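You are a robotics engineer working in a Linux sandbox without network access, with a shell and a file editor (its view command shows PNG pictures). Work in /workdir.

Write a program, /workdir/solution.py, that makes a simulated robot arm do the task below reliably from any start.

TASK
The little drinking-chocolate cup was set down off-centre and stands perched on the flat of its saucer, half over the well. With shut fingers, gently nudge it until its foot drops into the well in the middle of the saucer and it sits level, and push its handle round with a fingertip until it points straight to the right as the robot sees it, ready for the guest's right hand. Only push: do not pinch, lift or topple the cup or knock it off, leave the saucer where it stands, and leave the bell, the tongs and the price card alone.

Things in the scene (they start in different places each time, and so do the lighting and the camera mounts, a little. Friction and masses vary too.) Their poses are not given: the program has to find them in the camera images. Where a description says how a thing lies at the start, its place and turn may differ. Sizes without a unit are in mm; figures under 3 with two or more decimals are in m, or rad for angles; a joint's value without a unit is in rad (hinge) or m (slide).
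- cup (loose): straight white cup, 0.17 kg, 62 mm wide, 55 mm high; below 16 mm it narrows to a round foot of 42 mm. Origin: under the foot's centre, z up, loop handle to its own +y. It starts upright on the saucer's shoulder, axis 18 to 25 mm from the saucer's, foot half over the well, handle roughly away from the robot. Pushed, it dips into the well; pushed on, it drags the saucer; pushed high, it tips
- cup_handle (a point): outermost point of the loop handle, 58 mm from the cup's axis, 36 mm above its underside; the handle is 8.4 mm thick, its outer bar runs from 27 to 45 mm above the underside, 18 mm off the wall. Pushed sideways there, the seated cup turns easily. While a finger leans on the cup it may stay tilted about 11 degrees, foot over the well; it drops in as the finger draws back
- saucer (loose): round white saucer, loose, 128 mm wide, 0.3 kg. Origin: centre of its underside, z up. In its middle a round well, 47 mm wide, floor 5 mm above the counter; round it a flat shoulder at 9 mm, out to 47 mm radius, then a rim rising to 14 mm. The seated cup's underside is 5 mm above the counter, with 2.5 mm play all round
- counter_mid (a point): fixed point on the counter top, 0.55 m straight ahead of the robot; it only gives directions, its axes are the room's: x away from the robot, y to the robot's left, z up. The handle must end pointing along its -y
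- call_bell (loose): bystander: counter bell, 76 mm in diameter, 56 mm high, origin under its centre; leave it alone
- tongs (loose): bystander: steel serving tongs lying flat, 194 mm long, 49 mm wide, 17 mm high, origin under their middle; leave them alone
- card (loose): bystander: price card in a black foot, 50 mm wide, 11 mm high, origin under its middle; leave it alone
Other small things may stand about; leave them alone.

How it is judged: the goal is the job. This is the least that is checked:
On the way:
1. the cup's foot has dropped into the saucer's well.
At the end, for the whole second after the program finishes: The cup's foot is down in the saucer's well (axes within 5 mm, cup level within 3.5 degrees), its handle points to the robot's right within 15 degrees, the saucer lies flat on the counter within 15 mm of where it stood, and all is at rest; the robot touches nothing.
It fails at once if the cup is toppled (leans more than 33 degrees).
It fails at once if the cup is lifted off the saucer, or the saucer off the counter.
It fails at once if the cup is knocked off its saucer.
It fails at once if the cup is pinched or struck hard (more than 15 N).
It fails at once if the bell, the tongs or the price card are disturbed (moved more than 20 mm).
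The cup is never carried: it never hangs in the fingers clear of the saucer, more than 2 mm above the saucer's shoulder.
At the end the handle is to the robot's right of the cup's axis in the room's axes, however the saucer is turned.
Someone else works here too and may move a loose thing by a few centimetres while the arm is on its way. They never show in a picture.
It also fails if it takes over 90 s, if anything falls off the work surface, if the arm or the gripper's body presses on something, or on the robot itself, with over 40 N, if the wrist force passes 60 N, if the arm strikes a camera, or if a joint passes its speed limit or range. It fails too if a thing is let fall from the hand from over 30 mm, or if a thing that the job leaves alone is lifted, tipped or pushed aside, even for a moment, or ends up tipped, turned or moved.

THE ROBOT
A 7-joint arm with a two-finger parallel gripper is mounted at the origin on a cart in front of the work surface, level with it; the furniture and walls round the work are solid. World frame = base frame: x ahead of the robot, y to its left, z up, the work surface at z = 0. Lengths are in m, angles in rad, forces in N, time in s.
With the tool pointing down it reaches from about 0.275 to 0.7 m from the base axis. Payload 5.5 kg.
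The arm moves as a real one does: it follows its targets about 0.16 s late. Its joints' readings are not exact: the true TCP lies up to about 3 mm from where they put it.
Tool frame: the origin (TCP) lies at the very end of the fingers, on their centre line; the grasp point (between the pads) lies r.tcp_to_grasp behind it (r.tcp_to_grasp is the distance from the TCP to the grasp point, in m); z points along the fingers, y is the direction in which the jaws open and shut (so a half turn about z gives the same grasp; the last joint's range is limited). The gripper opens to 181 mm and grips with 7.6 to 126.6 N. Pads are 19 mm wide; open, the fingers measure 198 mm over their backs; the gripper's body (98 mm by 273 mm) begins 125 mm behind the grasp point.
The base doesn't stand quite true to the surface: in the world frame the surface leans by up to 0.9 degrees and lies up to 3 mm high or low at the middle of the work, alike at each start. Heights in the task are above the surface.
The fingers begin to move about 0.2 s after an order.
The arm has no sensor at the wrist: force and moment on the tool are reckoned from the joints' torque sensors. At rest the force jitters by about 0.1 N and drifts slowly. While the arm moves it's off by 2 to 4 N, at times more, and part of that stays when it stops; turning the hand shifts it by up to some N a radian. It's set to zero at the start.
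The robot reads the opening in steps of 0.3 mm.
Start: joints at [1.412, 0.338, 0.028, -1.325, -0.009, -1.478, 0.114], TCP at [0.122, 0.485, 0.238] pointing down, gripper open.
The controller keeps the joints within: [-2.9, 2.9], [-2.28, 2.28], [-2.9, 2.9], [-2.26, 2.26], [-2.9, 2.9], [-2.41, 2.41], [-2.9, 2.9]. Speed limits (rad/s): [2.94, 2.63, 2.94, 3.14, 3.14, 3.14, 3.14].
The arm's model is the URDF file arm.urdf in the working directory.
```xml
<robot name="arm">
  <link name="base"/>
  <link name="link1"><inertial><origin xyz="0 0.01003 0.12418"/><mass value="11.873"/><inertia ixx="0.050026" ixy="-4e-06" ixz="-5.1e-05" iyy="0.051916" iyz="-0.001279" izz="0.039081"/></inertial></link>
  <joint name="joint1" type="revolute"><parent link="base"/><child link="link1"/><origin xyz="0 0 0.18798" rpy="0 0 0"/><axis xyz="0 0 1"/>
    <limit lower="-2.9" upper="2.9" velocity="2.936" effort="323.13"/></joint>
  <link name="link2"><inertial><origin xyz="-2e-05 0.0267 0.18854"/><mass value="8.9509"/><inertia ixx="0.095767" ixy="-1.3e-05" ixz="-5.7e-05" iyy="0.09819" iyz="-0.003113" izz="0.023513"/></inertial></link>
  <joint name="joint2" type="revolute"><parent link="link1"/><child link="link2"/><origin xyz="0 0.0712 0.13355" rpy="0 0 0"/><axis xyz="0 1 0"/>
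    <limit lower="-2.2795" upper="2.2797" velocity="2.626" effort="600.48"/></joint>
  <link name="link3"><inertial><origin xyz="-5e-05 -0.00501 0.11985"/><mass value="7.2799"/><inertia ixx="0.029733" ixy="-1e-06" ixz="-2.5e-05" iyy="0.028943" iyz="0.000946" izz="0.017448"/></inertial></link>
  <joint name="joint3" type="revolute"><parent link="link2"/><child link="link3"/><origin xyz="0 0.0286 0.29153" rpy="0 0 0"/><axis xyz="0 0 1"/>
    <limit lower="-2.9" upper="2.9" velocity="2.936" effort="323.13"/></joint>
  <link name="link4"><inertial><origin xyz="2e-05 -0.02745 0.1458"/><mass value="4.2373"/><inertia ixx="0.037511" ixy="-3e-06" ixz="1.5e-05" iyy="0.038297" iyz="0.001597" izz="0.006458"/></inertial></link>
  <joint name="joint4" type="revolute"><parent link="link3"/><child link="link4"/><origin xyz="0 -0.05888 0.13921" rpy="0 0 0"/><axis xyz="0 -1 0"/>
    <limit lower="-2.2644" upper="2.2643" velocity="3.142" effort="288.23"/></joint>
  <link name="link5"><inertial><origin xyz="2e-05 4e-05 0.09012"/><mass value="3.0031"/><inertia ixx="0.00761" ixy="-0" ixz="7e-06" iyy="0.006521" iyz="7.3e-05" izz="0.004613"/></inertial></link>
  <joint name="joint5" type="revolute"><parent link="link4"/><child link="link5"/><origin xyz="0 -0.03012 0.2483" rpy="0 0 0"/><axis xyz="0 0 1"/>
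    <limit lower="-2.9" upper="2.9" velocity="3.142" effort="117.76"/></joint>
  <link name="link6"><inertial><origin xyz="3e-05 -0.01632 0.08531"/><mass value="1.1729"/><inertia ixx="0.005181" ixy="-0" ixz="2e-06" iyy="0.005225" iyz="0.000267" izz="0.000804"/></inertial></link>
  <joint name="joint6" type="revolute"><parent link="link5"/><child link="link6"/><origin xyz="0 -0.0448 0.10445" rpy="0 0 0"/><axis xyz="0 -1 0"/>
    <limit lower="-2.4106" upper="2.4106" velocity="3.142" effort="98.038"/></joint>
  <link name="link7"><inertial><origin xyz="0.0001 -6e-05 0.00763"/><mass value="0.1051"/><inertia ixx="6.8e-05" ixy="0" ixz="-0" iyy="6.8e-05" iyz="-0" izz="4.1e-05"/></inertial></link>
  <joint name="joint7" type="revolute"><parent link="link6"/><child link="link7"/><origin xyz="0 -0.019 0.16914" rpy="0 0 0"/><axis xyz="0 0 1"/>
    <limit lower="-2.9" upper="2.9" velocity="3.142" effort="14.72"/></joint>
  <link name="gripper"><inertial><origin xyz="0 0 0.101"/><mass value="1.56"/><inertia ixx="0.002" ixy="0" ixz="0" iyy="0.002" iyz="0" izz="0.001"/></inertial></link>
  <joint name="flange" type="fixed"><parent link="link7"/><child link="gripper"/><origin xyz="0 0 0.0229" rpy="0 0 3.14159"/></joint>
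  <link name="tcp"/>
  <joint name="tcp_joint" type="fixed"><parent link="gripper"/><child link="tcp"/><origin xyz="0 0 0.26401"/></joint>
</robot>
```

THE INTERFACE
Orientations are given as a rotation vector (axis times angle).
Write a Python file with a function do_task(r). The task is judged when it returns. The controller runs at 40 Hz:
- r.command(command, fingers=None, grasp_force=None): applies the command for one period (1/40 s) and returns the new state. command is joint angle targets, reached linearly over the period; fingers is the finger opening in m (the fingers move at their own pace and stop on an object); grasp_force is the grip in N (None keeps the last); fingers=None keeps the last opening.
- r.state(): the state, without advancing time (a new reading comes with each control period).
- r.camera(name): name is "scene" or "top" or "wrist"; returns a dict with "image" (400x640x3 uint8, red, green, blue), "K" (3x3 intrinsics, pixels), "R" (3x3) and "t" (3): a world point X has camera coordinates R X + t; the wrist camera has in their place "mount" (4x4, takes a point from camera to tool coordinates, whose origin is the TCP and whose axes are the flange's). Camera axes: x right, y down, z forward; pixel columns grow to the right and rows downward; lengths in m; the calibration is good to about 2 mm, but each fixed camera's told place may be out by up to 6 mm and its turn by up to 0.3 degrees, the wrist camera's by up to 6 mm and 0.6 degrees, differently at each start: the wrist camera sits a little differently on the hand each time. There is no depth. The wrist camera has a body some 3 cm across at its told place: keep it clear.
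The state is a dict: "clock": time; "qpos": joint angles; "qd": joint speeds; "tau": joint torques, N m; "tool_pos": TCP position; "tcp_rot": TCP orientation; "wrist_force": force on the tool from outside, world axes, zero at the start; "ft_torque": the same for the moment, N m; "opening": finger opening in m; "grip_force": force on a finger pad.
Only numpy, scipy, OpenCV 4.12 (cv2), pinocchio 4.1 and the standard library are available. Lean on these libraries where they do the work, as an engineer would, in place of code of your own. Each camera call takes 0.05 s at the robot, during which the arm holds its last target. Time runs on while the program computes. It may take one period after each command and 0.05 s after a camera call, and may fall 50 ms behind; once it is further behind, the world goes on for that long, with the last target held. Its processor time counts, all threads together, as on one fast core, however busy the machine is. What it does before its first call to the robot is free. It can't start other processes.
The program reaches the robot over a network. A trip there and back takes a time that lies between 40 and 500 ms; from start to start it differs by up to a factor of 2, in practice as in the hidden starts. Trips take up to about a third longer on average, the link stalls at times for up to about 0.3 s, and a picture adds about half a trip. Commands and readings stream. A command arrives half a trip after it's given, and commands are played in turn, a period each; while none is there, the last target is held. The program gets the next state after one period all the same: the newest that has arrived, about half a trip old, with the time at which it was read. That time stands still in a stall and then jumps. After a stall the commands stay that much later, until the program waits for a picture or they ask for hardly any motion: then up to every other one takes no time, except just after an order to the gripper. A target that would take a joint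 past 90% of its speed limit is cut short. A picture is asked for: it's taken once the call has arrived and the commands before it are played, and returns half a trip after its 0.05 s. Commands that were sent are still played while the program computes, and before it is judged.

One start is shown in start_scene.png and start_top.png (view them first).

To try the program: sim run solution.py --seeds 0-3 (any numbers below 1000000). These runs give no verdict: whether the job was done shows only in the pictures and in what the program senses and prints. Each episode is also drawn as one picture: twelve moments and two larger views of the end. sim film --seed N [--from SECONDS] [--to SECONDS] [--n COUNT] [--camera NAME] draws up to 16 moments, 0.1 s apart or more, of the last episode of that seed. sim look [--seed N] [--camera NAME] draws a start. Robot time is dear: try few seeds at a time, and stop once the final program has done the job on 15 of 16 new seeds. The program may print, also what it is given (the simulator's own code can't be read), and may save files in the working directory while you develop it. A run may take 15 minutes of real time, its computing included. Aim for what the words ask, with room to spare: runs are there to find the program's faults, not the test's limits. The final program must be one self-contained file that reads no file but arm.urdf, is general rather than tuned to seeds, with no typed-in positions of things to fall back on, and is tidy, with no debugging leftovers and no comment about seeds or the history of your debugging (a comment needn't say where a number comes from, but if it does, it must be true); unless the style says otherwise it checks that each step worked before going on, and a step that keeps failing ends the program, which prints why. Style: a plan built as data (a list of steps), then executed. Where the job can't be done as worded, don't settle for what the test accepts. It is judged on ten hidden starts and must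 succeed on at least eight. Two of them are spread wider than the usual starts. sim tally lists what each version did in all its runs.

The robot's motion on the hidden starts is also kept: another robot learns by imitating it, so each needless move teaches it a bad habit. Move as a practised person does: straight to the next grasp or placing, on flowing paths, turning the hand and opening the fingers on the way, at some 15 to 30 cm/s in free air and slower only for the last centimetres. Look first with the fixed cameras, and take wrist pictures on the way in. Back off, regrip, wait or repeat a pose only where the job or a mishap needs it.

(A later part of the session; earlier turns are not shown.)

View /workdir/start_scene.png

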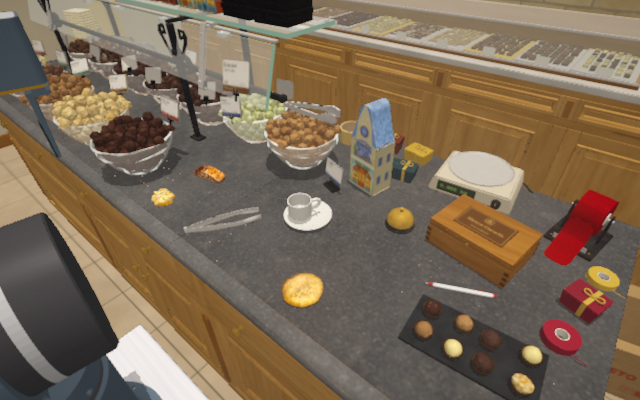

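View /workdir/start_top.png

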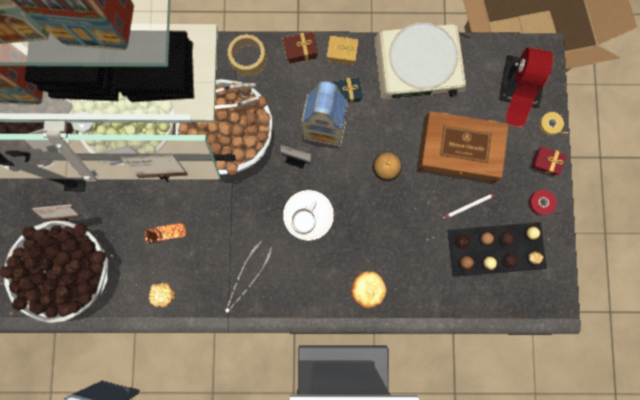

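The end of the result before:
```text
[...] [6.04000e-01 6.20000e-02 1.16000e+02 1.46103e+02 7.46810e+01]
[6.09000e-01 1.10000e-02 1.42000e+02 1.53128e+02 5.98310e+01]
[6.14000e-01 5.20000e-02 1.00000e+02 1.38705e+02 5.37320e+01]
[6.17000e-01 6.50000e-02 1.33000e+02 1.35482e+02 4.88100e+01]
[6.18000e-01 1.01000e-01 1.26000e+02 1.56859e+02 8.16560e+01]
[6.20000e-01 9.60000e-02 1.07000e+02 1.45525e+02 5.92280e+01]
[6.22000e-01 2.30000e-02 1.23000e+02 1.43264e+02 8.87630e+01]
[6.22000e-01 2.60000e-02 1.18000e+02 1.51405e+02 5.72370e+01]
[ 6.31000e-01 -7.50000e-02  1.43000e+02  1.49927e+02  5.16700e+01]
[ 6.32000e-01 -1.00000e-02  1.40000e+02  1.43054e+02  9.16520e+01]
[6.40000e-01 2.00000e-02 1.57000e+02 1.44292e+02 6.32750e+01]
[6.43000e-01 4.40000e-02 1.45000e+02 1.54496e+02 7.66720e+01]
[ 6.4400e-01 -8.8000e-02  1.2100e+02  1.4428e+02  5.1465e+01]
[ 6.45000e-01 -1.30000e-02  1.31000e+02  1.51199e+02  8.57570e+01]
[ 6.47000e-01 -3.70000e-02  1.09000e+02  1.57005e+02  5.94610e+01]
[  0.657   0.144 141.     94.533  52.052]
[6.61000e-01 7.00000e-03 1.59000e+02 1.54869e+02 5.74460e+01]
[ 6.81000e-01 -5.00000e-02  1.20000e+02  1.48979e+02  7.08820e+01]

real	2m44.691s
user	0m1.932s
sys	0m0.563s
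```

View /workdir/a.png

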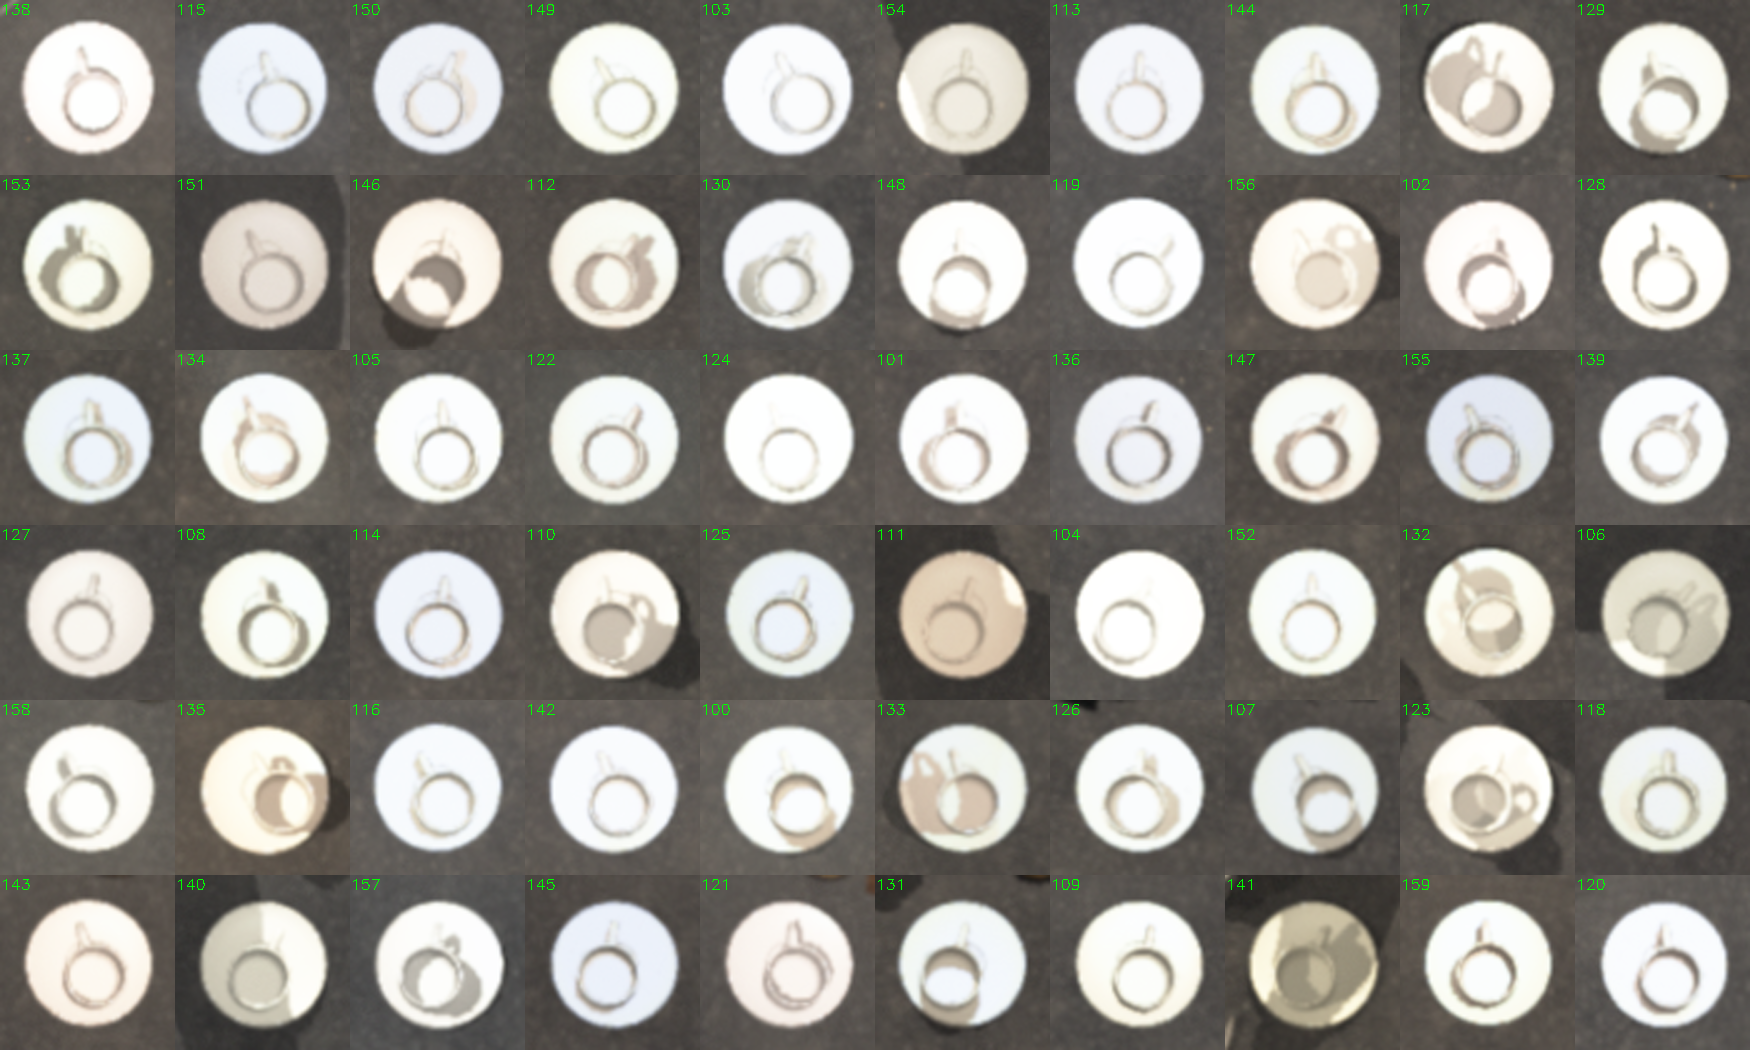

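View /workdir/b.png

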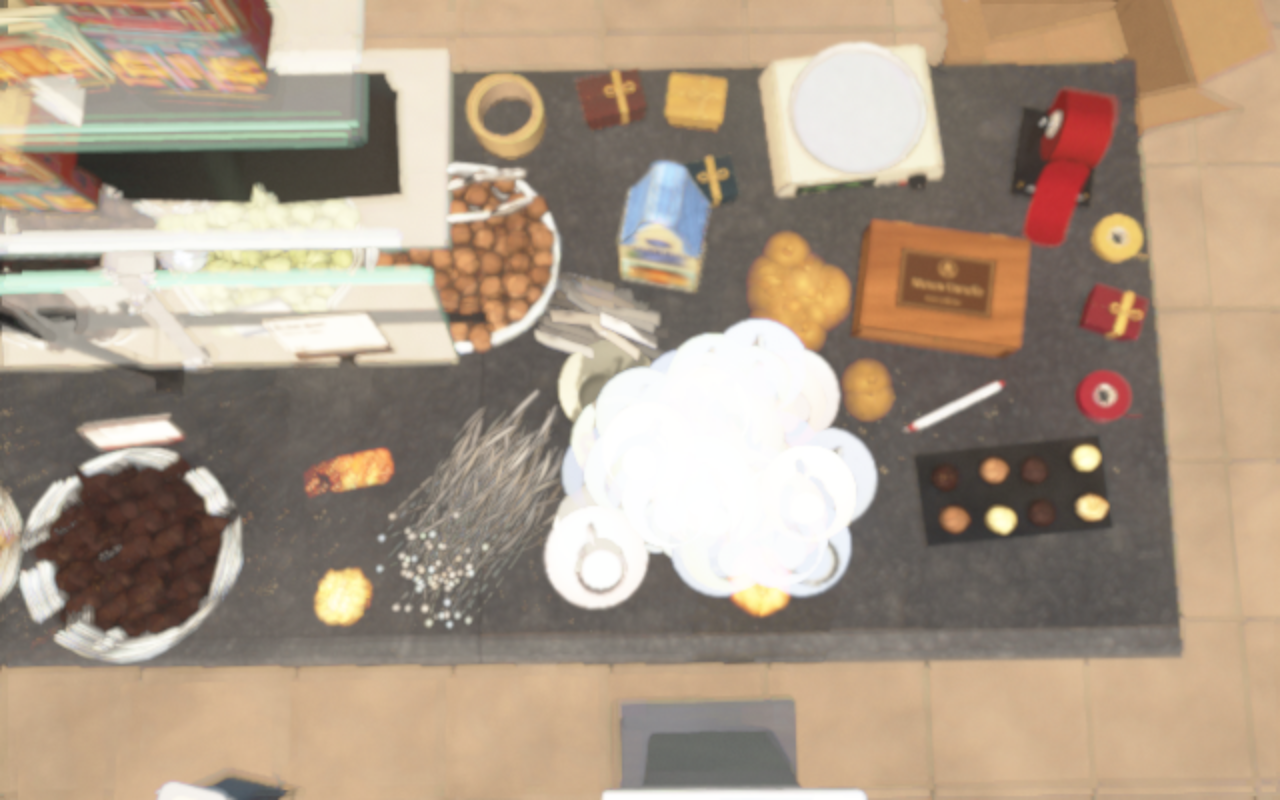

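```bash
cd /workdir; cat > dev/clear.py <<'E'
import numpy as np
from scipy.spatial.transform import Rotation as Ro
P=[]
for z in np.arange(0.1,.271,.01):
    hw=.05 if z<.16 else .05-(z-.16)/.11*.033
    for y in np.linspace(-hw,hw,9):
        for x in (.785,.80,.82,.85): P.append((x+.12*y,.076+y,z))
for y in np.arange(.255,.5,.01):
    for dx in(-.007,.007): P.append((.69+dx,y,.262))
for y in np.arange(.297,.5,.01):
    for s in np.linspace(0,1,12): P.append((.652+.047*s,y,.233+.15*s))
for y in np.arange(.28,.5,.01):
    for x in np.arange(.725,.9,.01): P.append((x,y,.4))
P=np.array(P)
def att(yaw,lean,roll=0): return (Ro.from_euler('x',roll,degrees=True)*Ro.from_euler('y',-lean,degrees=True)*Ro.from_euler('z',yaw,degrees=True)*Ro.from_euler('x',np.pi)).as_matrix()
def box(L,c,h):
    d=np.abs(L-c)-h; return (np.linalg.norm(np.maximum(d,0),axis=1)+np.minimum(d.max(1),0)).min()
def cl(p,R):
    L=(P-p)@R
    return min(box(L,[0,0,-.2],[.049,.137,.064]),box(L,[.083,0,-.25],[.018,.018,.02]),box(L,[0,0,-.35],[.05,.05,.1]))
S=[(.657,.144),(.652,.13),(.62,.165),(.68,.06),(.62,.1),(.645,.05),(.58,.15)]
for lean in (0,10,15,20):
  for roll in (0,10):
   for yaw in (-45,-30,0,20,35):
    R=att(yaw,lean,roll);o=[]
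    for s in S:
        o.append(min(cl(np.r_[s+.055*np.array([np.cos(a),np.sin(a)]),z],R) for a in np.radians(np.arange(-80,61,10)) for z in((.04,.075) if a>.3 else (.04,))))
    print(lean,roll,yaw,(np.array(o)*1000).round())
print('nudge')
for lean in (10,15,20):
  for yaw in (-35,0,35):
    u=np.array([np.cos(np.radians(yaw)),np.sin(np.radians(yaw))])
    R=(Ro.from_euler('z',yaw,degrees=True)*Ro.from_euler('y',-lean,degrees=True)*Ro.from_euler('x',np.pi)).as_matrix()
    print(lean,yaw,[round(1000*min(cl(np.r_[s-d*u,z],R) for d,z in((.038,.025),(.07,.025),(.07,.09)))) for s in S])
E
python dev/clear.py
```

```text
0 0 -45 [-13.  -7. -47. -49.  -8. -30. -45.]
0 0 -30 [-28. -25. -49. -34. -26. -11. -40.]
0 0 0 [-47. -46. -47.  -4. -21.   0. -19.]
0 0 20 [-42. -31. -28. -17.   7.   0.  10.]
0 0 35 [-34. -31.  -6. -32.  -6.  -4.   8.]
0 10 -45 [ -9. -15. -32. -49.  -8. -33. -22.]
0 10 -30 [-12. -11. -43. -42.   0. -17. -22.]
0 10 0 [-37. -28. -34.  -5.   1.  -1.  -4.]
0 10 20 [-28. -18. -13. -10.   9.  -0.  23.]
0 10 35 [-35. -30.  -8. -21.  -0.   3.  27.]
10 0 -45 [-40. -34. -46. -30. -13. -10. -22.]
10 0 -30 [-47. -46. -46. -12. -10.  11. -20.]
10 0 0 [-42. -33. -31.  10.  -1.  20.  -2.]
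10 0 20 [-23. -13.  -3.   5.  24.  28.  30.]
10 0 35 [-11. -10.  12. -12.  16.  19.  29.]
10 10 -45 [-12.  -5. -32. -34.   7. -10.  -2.]
10 10 -30 [-32. -23. -32. -19.  15.   5.  -7.]
10 10 0 [-30. -23. -15.  11.   9.  33.   8.]
10 10 20 [-5.  0.  2. 12. 41. 33. 45.]
10 10 35 [-15. -10.  14.  -1.  23.  31.  52.]
15 0 -45 [-44. -37. -42. -19.  -4.  -1. -12.]
15 0 -30 [-47. -43. -37.  -2.  -3.  24.  -7.]
15 0 0 [-32. -21. -22.  10.  10.  22.  12.]
15 0 20 [-15.  -4.  10.  17.  36.  49.  45.]
15 0 35 [-3.  0. 15. -2. 30. 31. 46.]
15 10 -45 [-22. -15. -27. -24.  14.  -1.   8.]
15 10 -30 [-32. -19. -27. -10.  21.  18.  -0.]
15 10 0 [-22. -16. -12.  23.  19.  50.  17.]
15 10 20 [-6.  5. 14. 23. 48. 54. 56.]
15 10 35 [-6.  1. 28.  9. 36. 43. 66.]
20 0 -45 [-41. -35. -34. -10.   6.  12.  -2.]
20 0 -30 [-45. -35. -29.  11.   5.  36.   0.]
20 0 0 [-26. -18. -13.  10.  15.  31.  24.]
20 0 20 [-2.  7. 23. 29. 47. 64. 62.]
20 0 35 [ 6. 10. 27.  9. 44. 44. 63.]
20 10 -45 [-23. -16. -20. -14.  23.   9.  17.]
20 10 -30 [-26. -12. -21.   1.  28.  31.   9.]
20 10 0 [-14.  -7.  -4.  41.  30.  52.  28.]
20 10 20 [ 2. 13. 25. 36. 55. 72. 67.]
20 10 35 [ 4. 12. 42. 21. 51. 55. 80.]
nudge
10 -35 [-18, -16, -11, 24, 26, 53, 25]
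10 0 [25, 39, 56, 67, 82, 95, 96]
10 35 [55, 62, 84, 75, 103, 110, 124]
15 -35 [-15, -1, -6, 24, 29, 53, 30]
15 0 [40, 51, 72, 78, 94, 109, 112]
15 35 [66, 74, 102, 88, 115, 122, 142]
20 -35 [-15, 0, 6, 24, 42, 53, 42]
20 0 [56, 65, 88, 91, 106, 124, 126]
20 35 [77, 86, 112, 101, 127, 135, 153]
```

```bash
cd /workdir; cat > dev/v4.py <<'E'
import pickle,glob,cv2,numpy as np
rows=[]
for f in sorted(glob.glob('data/g*.pkl'))[1:3]:
    c=pickle.load(open(f,'rb'))['wrist']; im=(255*(c['image'][:,:,::-1]/255.)**.6).astype(np.uint8)
    print(c['mount'])
    rows.append(np.hstack([cv2.resize(im[220:335,a:a+115],None,fx=8,fy=8,interpolation=cv2.INTER_NEAREST) for a in (80,455)]))
cv2.imwrite('a.png',np.vstack(rows))
E
python dev/v4.py
```

View /workdir/a.png

```text
[[ 2.26103242e-04 -9.73433079e-01 -2.28971590e-01  8.28489920e-02]
 [ 9.99999895e-01  1.28720825e-04  4.40238499e-04 -6.62151836e-03]
 [-3.99069306e-04 -2.28971665e-01  9.73433006e-01 -2.44371492e-01]
 [ 0.00000000e+00  0.00000000e+00  0.00000000e+00  1.00000000e+00]]
[[ 2.26103242e-04 -9.73433079e-01 -2.28971590e-01  8.28492215e-02]
 [ 9.99999895e-01  1.28720825e-04  4.40238499e-04 -6.61714321e-03]
 [-3.99069306e-04 -2.28971665e-01  9.73433006e-01 -2.44373770e-01]
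 [ 0.00000000e+00  0.00000000e+00  0.00000000e+00  1.00000000e+00]]
```

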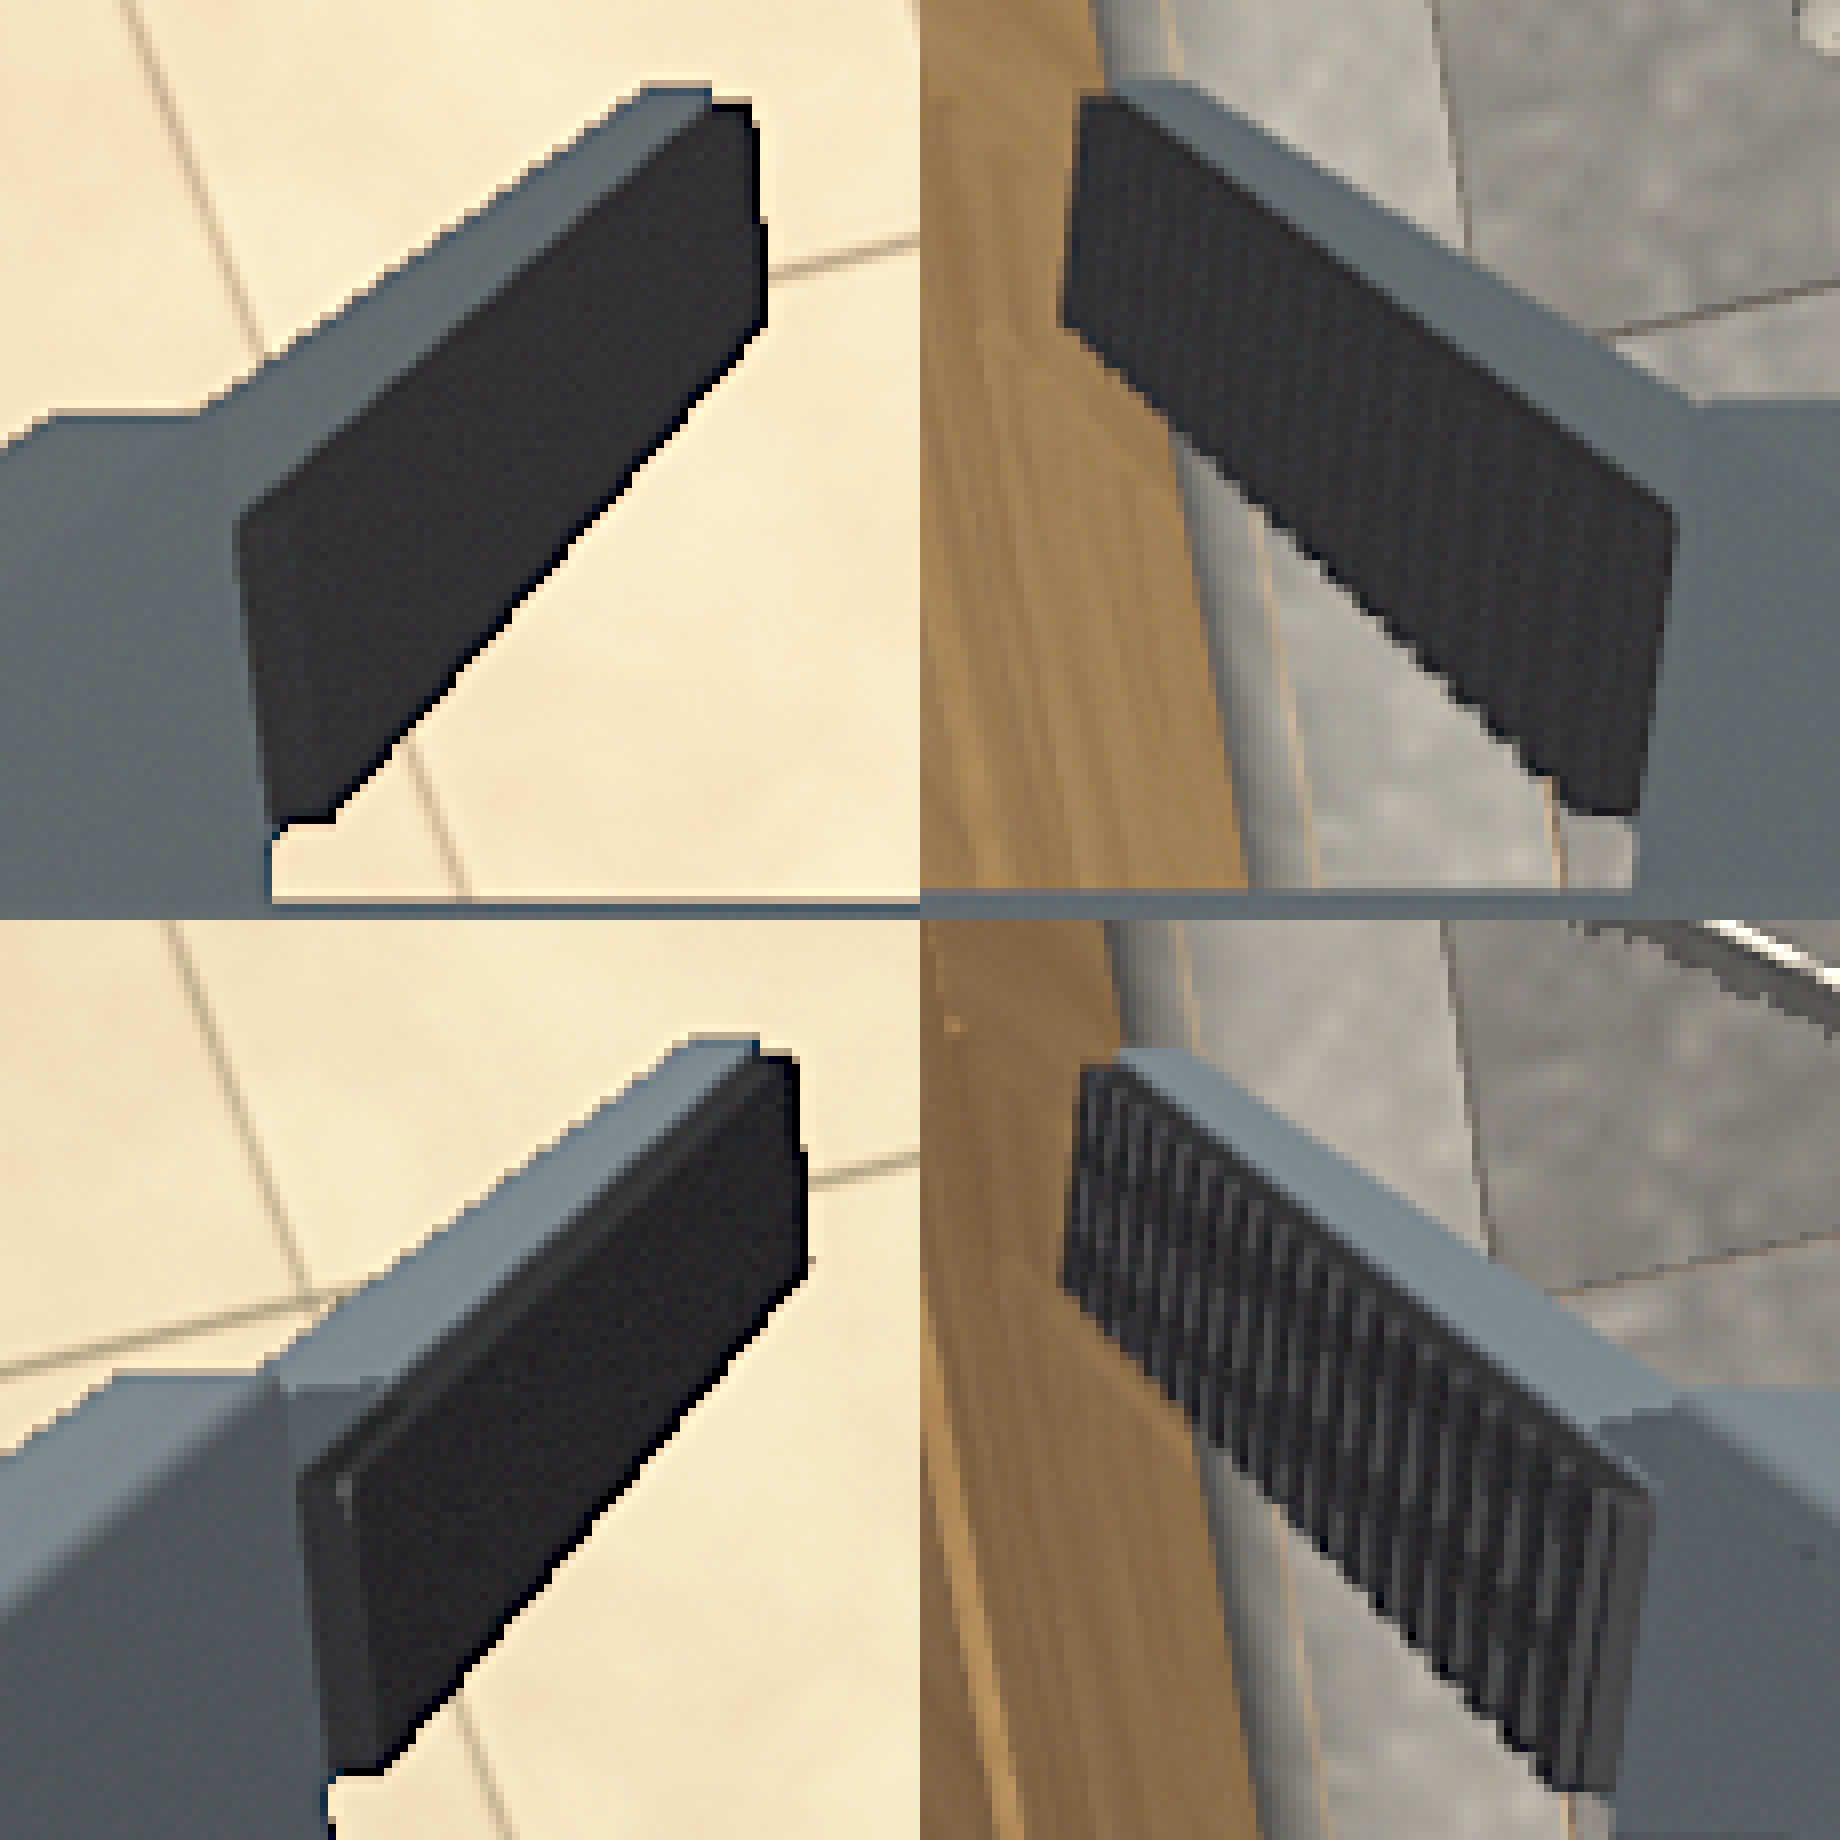

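```bash
cd /workdir; cat > dev/vis0.py <<'E'
import pickle,glob,cv2,numpy as np
from scipy.optimize import least_squares
from scipy.ndimage import map_coordinates
from scipy.spatial.transform import Rotation as Ro
def proj(K,T,X):
    c=(X-T[:3,3])@T[:3,:3]; return c[:,:2]/c[:,2:]*K[0,0]+K[:2,2]
def pose(p):
    T=np.eye(4);T[:3,:3]=Ro.from_rotvec(p[3:]).as_matrix();T[:3,3]=p[:3];return T
def outline(op,sh):
    wp,w,b,tp,zp=sh;h=op/2;A=[];B=[]
    for s in(1,-1):
        for a,c,n in [((wp-.002,h,zp),(-wp+.002,h,zp),8),((-wp,h,-.005),(-wp,h,-.055),12),((w,h+b+tp*.05,-.05),(w,h+b+tp*.003,-.003),12),((w,h+.0075,0),(w,h+.004,0),4)]:
            a=np.array(a)*[1,s,1];c=np.array(c)*[1,s,1];X=np.linspace(a,c,n);A.append(X);B.append(X+s*(c-a)*.01)
    return np.vstack(A),np.vstack(B)
def find(g,u,n,reach):
    o=np.arange(-reach,reach+.1,.5);P=u[:,None]+o[None,:,None]*n[:,None]
    f=lambda P:map_coordinates(g,[P[...,1],P[...,0]],order=1)
    d=f(P+.7*n[:,None])-f(P-.7*n[:,None]);return u+o[d.argmax(1)][:,None]*n
cs=[pickle.load(open(f,'rb'))['wrist'] for f in sorted(glob.glob('data/g*.pkl'))]
sh=np.array([.0088,.0095,.0085,.05,0.]);ps=np.zeros((8,6))
for reach in(12,6,3,2,2):
    obs=[]
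    for c,p in zip(cs,ps):
        g=np.sqrt(c['image'][:,:,0].astype(np.float32));T=c['mount']@pose(p);A,B=outline(.18088,sh)
        u=proj(c['K'],T,A);t=proj(c['K'],T,B)-u;n=np.c_[t[:,1],-t[:,0]]/np.linalg.norm(t,axis=1)[:,None]
        n=-n if (map_coordinates(g,(u+8*n).T[::-1])-map_coordinates(g,(u-8*n).T[::-1])).mean()<0 else n
        obs.append((find(g,u,n,reach),n))
    def res(x):
        s=x[:5];r=[(s[4:]-0)/.00001]
        for c,p,(e,n) in zip(cs,x[5:].reshape(8,6),obs):
            r+=[((proj(c['K'],c['mount']@pose(p),outline(.18088,s)[0])-e)*n).sum(1)/.5,p/[.003,.003,.003,.005,.005,.005]]
        return np.concatenate(r)
    R=least_squares(res,np.r_[sh,ps.ravel()],loss='soft_l1',x_scale=.001);sh=R.x[:5];ps=R.x[5:].reshape(8,6)
    print(reach,sh*1000,np.std(R.fun)*.5)
print((ps*[1e3,1e3,1e3,57,57,57]).round(2)); print((ps*[1e3,1e3,1e3,57,57,57]).mean(0))
for c,p in zip(cs,ps):
    print((1000*(np.linalg.inv(c['mount']@pose(p))-np.linalg.inv(c['mount']))[:3,3]).round(1))
E
python dev/vis0.py
```

```text
12 [9.50399903e+00 8.65994011e+00 8.49607154e+00 5.55599129e+01
 2.03794033e-04] 1.4128568655734766
6 [9.91133562e+00 8.67529773e+00 8.22970750e+00 5.12013851e+01
 1.18942758e-04] 0.8669759073836002
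3 [9.90849531e+00 8.84968815e+00 8.06572034e+00 4.75541187e+01
 3.06004356e-06] 0.5252209071781773
2 [ 9.92546350e+00  8.88585345e+00  7.94147319e+00  4.89545119e+01
 -8.25864402e-05] 0.37427133949326824
2 [ 9.91715676e+00  8.86198902e+00  7.97497950e+00  4.91001982e+01
 -4.87772712e-05] 0.36835555000065323
[[ 5.09 -2.19  1.8   0.06 -0.16  0.3 ]
 [ 0.01 -0.13  4.08  0.03  0.05  0.13]
 [-0.82 -3.47 -0.24  0.05 -0.17 -0.31]
 [-1.51 -3.05  2.42  0.09  0.11  0.34]
 [ 0.42  2.99 -2.63  0.15 -0.07  0.38]
 [-1.13  4.65  0.39 -0.09 -0.11 -0.21]
 [-1.28 -1.22  5.79  0.02 -0.05  0.25]
 [ 3.06  0.73  2.88  0.39 -0.36  0.39]]
[ 0.48070946 -0.21068141  1.81106539  0.08776908 -0.09510164  0.15980207]
[-4.2  2.5 -1.8]
[-0.2  0.3 -4.1]
[1.4 3.7 0.2]
[ 1.2  3.4 -2.4]
[ 0.1 -2.4  2.6]
[ 1.6 -5.  -0.4]
[ 1.6  1.3 -5.8]
[-1.3  1.  -3.1]
```

```bash
cd /workdir; cat > dev/vision.py <<'E'
import cv2
import numpy as np
from scipy.ndimage import map_coordinates
from scipy.optimize import least_squares
from scipy.spatial.transform import Rotation

SAUCER_R, SAUCER_EDGE_Z = 0.064, 0.013
CUP_R, CUP_H = 0.031, 0.055
FINGER_HALF = np.array([0.0095, 0.0085])

def rigid(rotvec, origin):
    T = np.eye(4)
    T[:3, :3], T[:3, 3] = Rotation.from_rotvec(rotvec).as_matrix(), origin
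    return T

def heading(angle):
    return np.stack([np.cos(angle), np.sin(angle), np.zeros_like(angle)], -1)

def project(K, pose, points):
    local = (points - pose[:3, 3]) @ pose[:3, :3]
    return local[..., :2] / local[..., 2:] * np.diag(K)[:2] + K[:2, 2]

def sample(image, pixels):
    return map_coordinates(image, [pixels[..., 1], pixels[..., 0]], order=1, cval=np.nan)

def fit_outline(image, outline, guess, spread, reaches):
    params = np.array(guess, float)
    for reach in reaches:
        pixels, beside = outline(params)
        normal = beside - pixels
        normal /= np.linalg.norm(normal, axis=1, keepdims=True)
        steps = np.arange(-reach - 0.75, reach + 0.8, 0.25)
        profile = sample(image, pixels[:, None] + steps[:, None] * normal[:, None])
        rise = profile[:, 6:] - profile[:, :-6]
        seen = np.isfinite(rise).all(1)
        edge = pixels + steps[3:-3][np.nan_to_num(rise).argmax(1), None] * normal
        def misfit(p):
            return np.r_[((outline(p)[0] - edge) * normal).sum(1)[seen] / 0.5, (p - guess) / spread]
        fit = least_squares(misfit, params, loss="cauchy", x_scale=spread, max_nfev=8)
        params = fit.x
    return params, np.sum(np.abs(fit.fun[:seen.sum()]) < 2.5) / len(seen)

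def calibrate_mount(shot, opening):
    edges = [((0.007, 0, 0), (-0.007, 0, 0), (0, -1, 0), 10),
             ((-0.0093, 0, -0.005), (-0.0093, 0, -0.055), (-1, 0, 0), 12),
             ((0.0095, 0.0081, -0.003), (0.0095, 0.0105, -0.05), (1, 0, 0), 12),
             ((0.0095, 0.007, 0), (0.0095, 0.004, 0), (1, 0, 0), 4)]
    sides = [(np.linspace(a, b, n) + (0, opening / 2, 0)) * (1, s, 1) for a, b, _, n in edges for s in (1, -1)]
    return None
E
cat > dev/vis1.py <<'E'
import sys;sys.path.insert(0,'dev')
from vision import *
import pickle,glob
def normals_outline(K,pose,A,B):
    u=project(K,pose,A);t=project(K,pose,B)-u
    return u,u+np.c_[t[:,1],-t[:,0]]
def calib(c,op):
    h=op/2;A=[];B=[]
    for s in(1,-1):
        for a,b,n in [((.007,h,0),(-.007,h,0),10),((-.0093,h,-.005),(-.0093,h,-.055),12),((.0095,h+.0105,-.05),(.0095,h+.0081,-.003),12),((.0095,h+.007,0),(.0095,h+.004,0),4)]:
            a=np.array(a)*[1,s,1];b=np.array(b)*[1,s,1];X=np.linspace(a,b,n);A.append(X);B.append(X-s*(b-a)*.01)
    A=np.vstack(A);B=np.vstack(B)
    g=np.sqrt(c['image'][:,:,0].astype(np.float32))
    p,q=fit_outline(g,lambda p:normals_outline(c['K'],c['mount']@rigid(p[3:],p[:3]),A,B),np.zeros(6),np.r_[[.004]*3,[.005]*3],(14,6,3,2))
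    print('mount',(p*[1e3,1e3,1e3,57,57,57]).round(2),q);return c['mount']@rigid(p[3:],p[:3])
def plan(g,K,T,c,half,res):
    a=np.arange(-half,half+1e-9,res);X=np.stack(np.broadcast_arrays(c[0]+a[None],c[1]+a[:,None],c[2]),-1)
    return cv2.remap(g,project(K,T,X).astype(np.float32),None,cv2.INTER_LINEAR)
ang=np.linspace(0,2*np.pi,120,endpoint=False)
ims=[]
for f in sorted(glob.glob('data/p_*.pkl')):
    o,l=pickle.load(open(f,'rb'));M=calib(o[2][1],o[2][2]['opening'])
    S=np.r_[np.array(f[7:-4].split('_'),float)/1000,.013];row=[]
    for i in(3,6,8):
        n,c,s=o[i];T=rigid(s['tcp_rot'],s['tool_pos'])@M;g=np.log(c['image'].min(2)+8.)
        p,q=fit_outline(g,lambda p:normals_outline(c['K'],T,p+.064*heading(ang),p+.064*heading(ang+.01)),S,np.array([.02,.02,.005]),(16,6,2,2))
        print(f,i,(p*1000).round(1),q)
        im=plan(c['image'][:,:,::-1].copy(),c['K'],T,p+[0,0,.05],.075,.00025);row.append(im)
    ims.append(np.hstack(row))
cv2.imwrite('a.png',np.vstack(ims[:3]))
E
python dev/vis1.py
```

```text
mount [ 0.34 -0.67  3.86  0.05 -0.02  0.14] 1.0
data/p_462_163.pkl 3 [464.1 168.6  10.7] 0.9583333333333334
data/p_462_163.pkl 6 [463.4 168.9  10.7] 0.7833333333333333
data/p_462_163.pkl 8 [463.9 169.9  10.9] 0.8583333333333333
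mount [-0.19 -4.39 -0.48 -0.03 -0.3  -0.28] 0.9342105263157895
data/p_486_77.pkl 3 [483.3  75.6  12.4] 1.0
data/p_486_77.pkl 6 [482.7  76.3  12.2] 0.875
data/p_486_77.pkl 8 [483.2  77.   12.7] 0.7666666666666667
mount [-1.12 -3.98  2.26  0.02  0.05  0.4 ] 0.9868421052631579
data/p_594_-59.pkl 3 [592.  -59.   13.6] 1.0
data/p_594_-59.pkl 6 [591.6 -59.   13.6] 0.8416666666666667
data/p_594_-59.pkl 8 [592.6 -57.9  15.2] 0.7916666666666666
mount [ 5.34 -2.65  1.52  0.1  -0.22  0.3 ] 0.9868421052631579
data/p_652_130.pkl 3 [657.8 123.8  11.4] 0.9416666666666667
data/p_652_130.pkl 6 [657.5 123.8  11.6] 0.7416666666666667
data/p_652_130.pkl 8 [658.  125.5  11.6] 0.8
```

View /workdir/a.png

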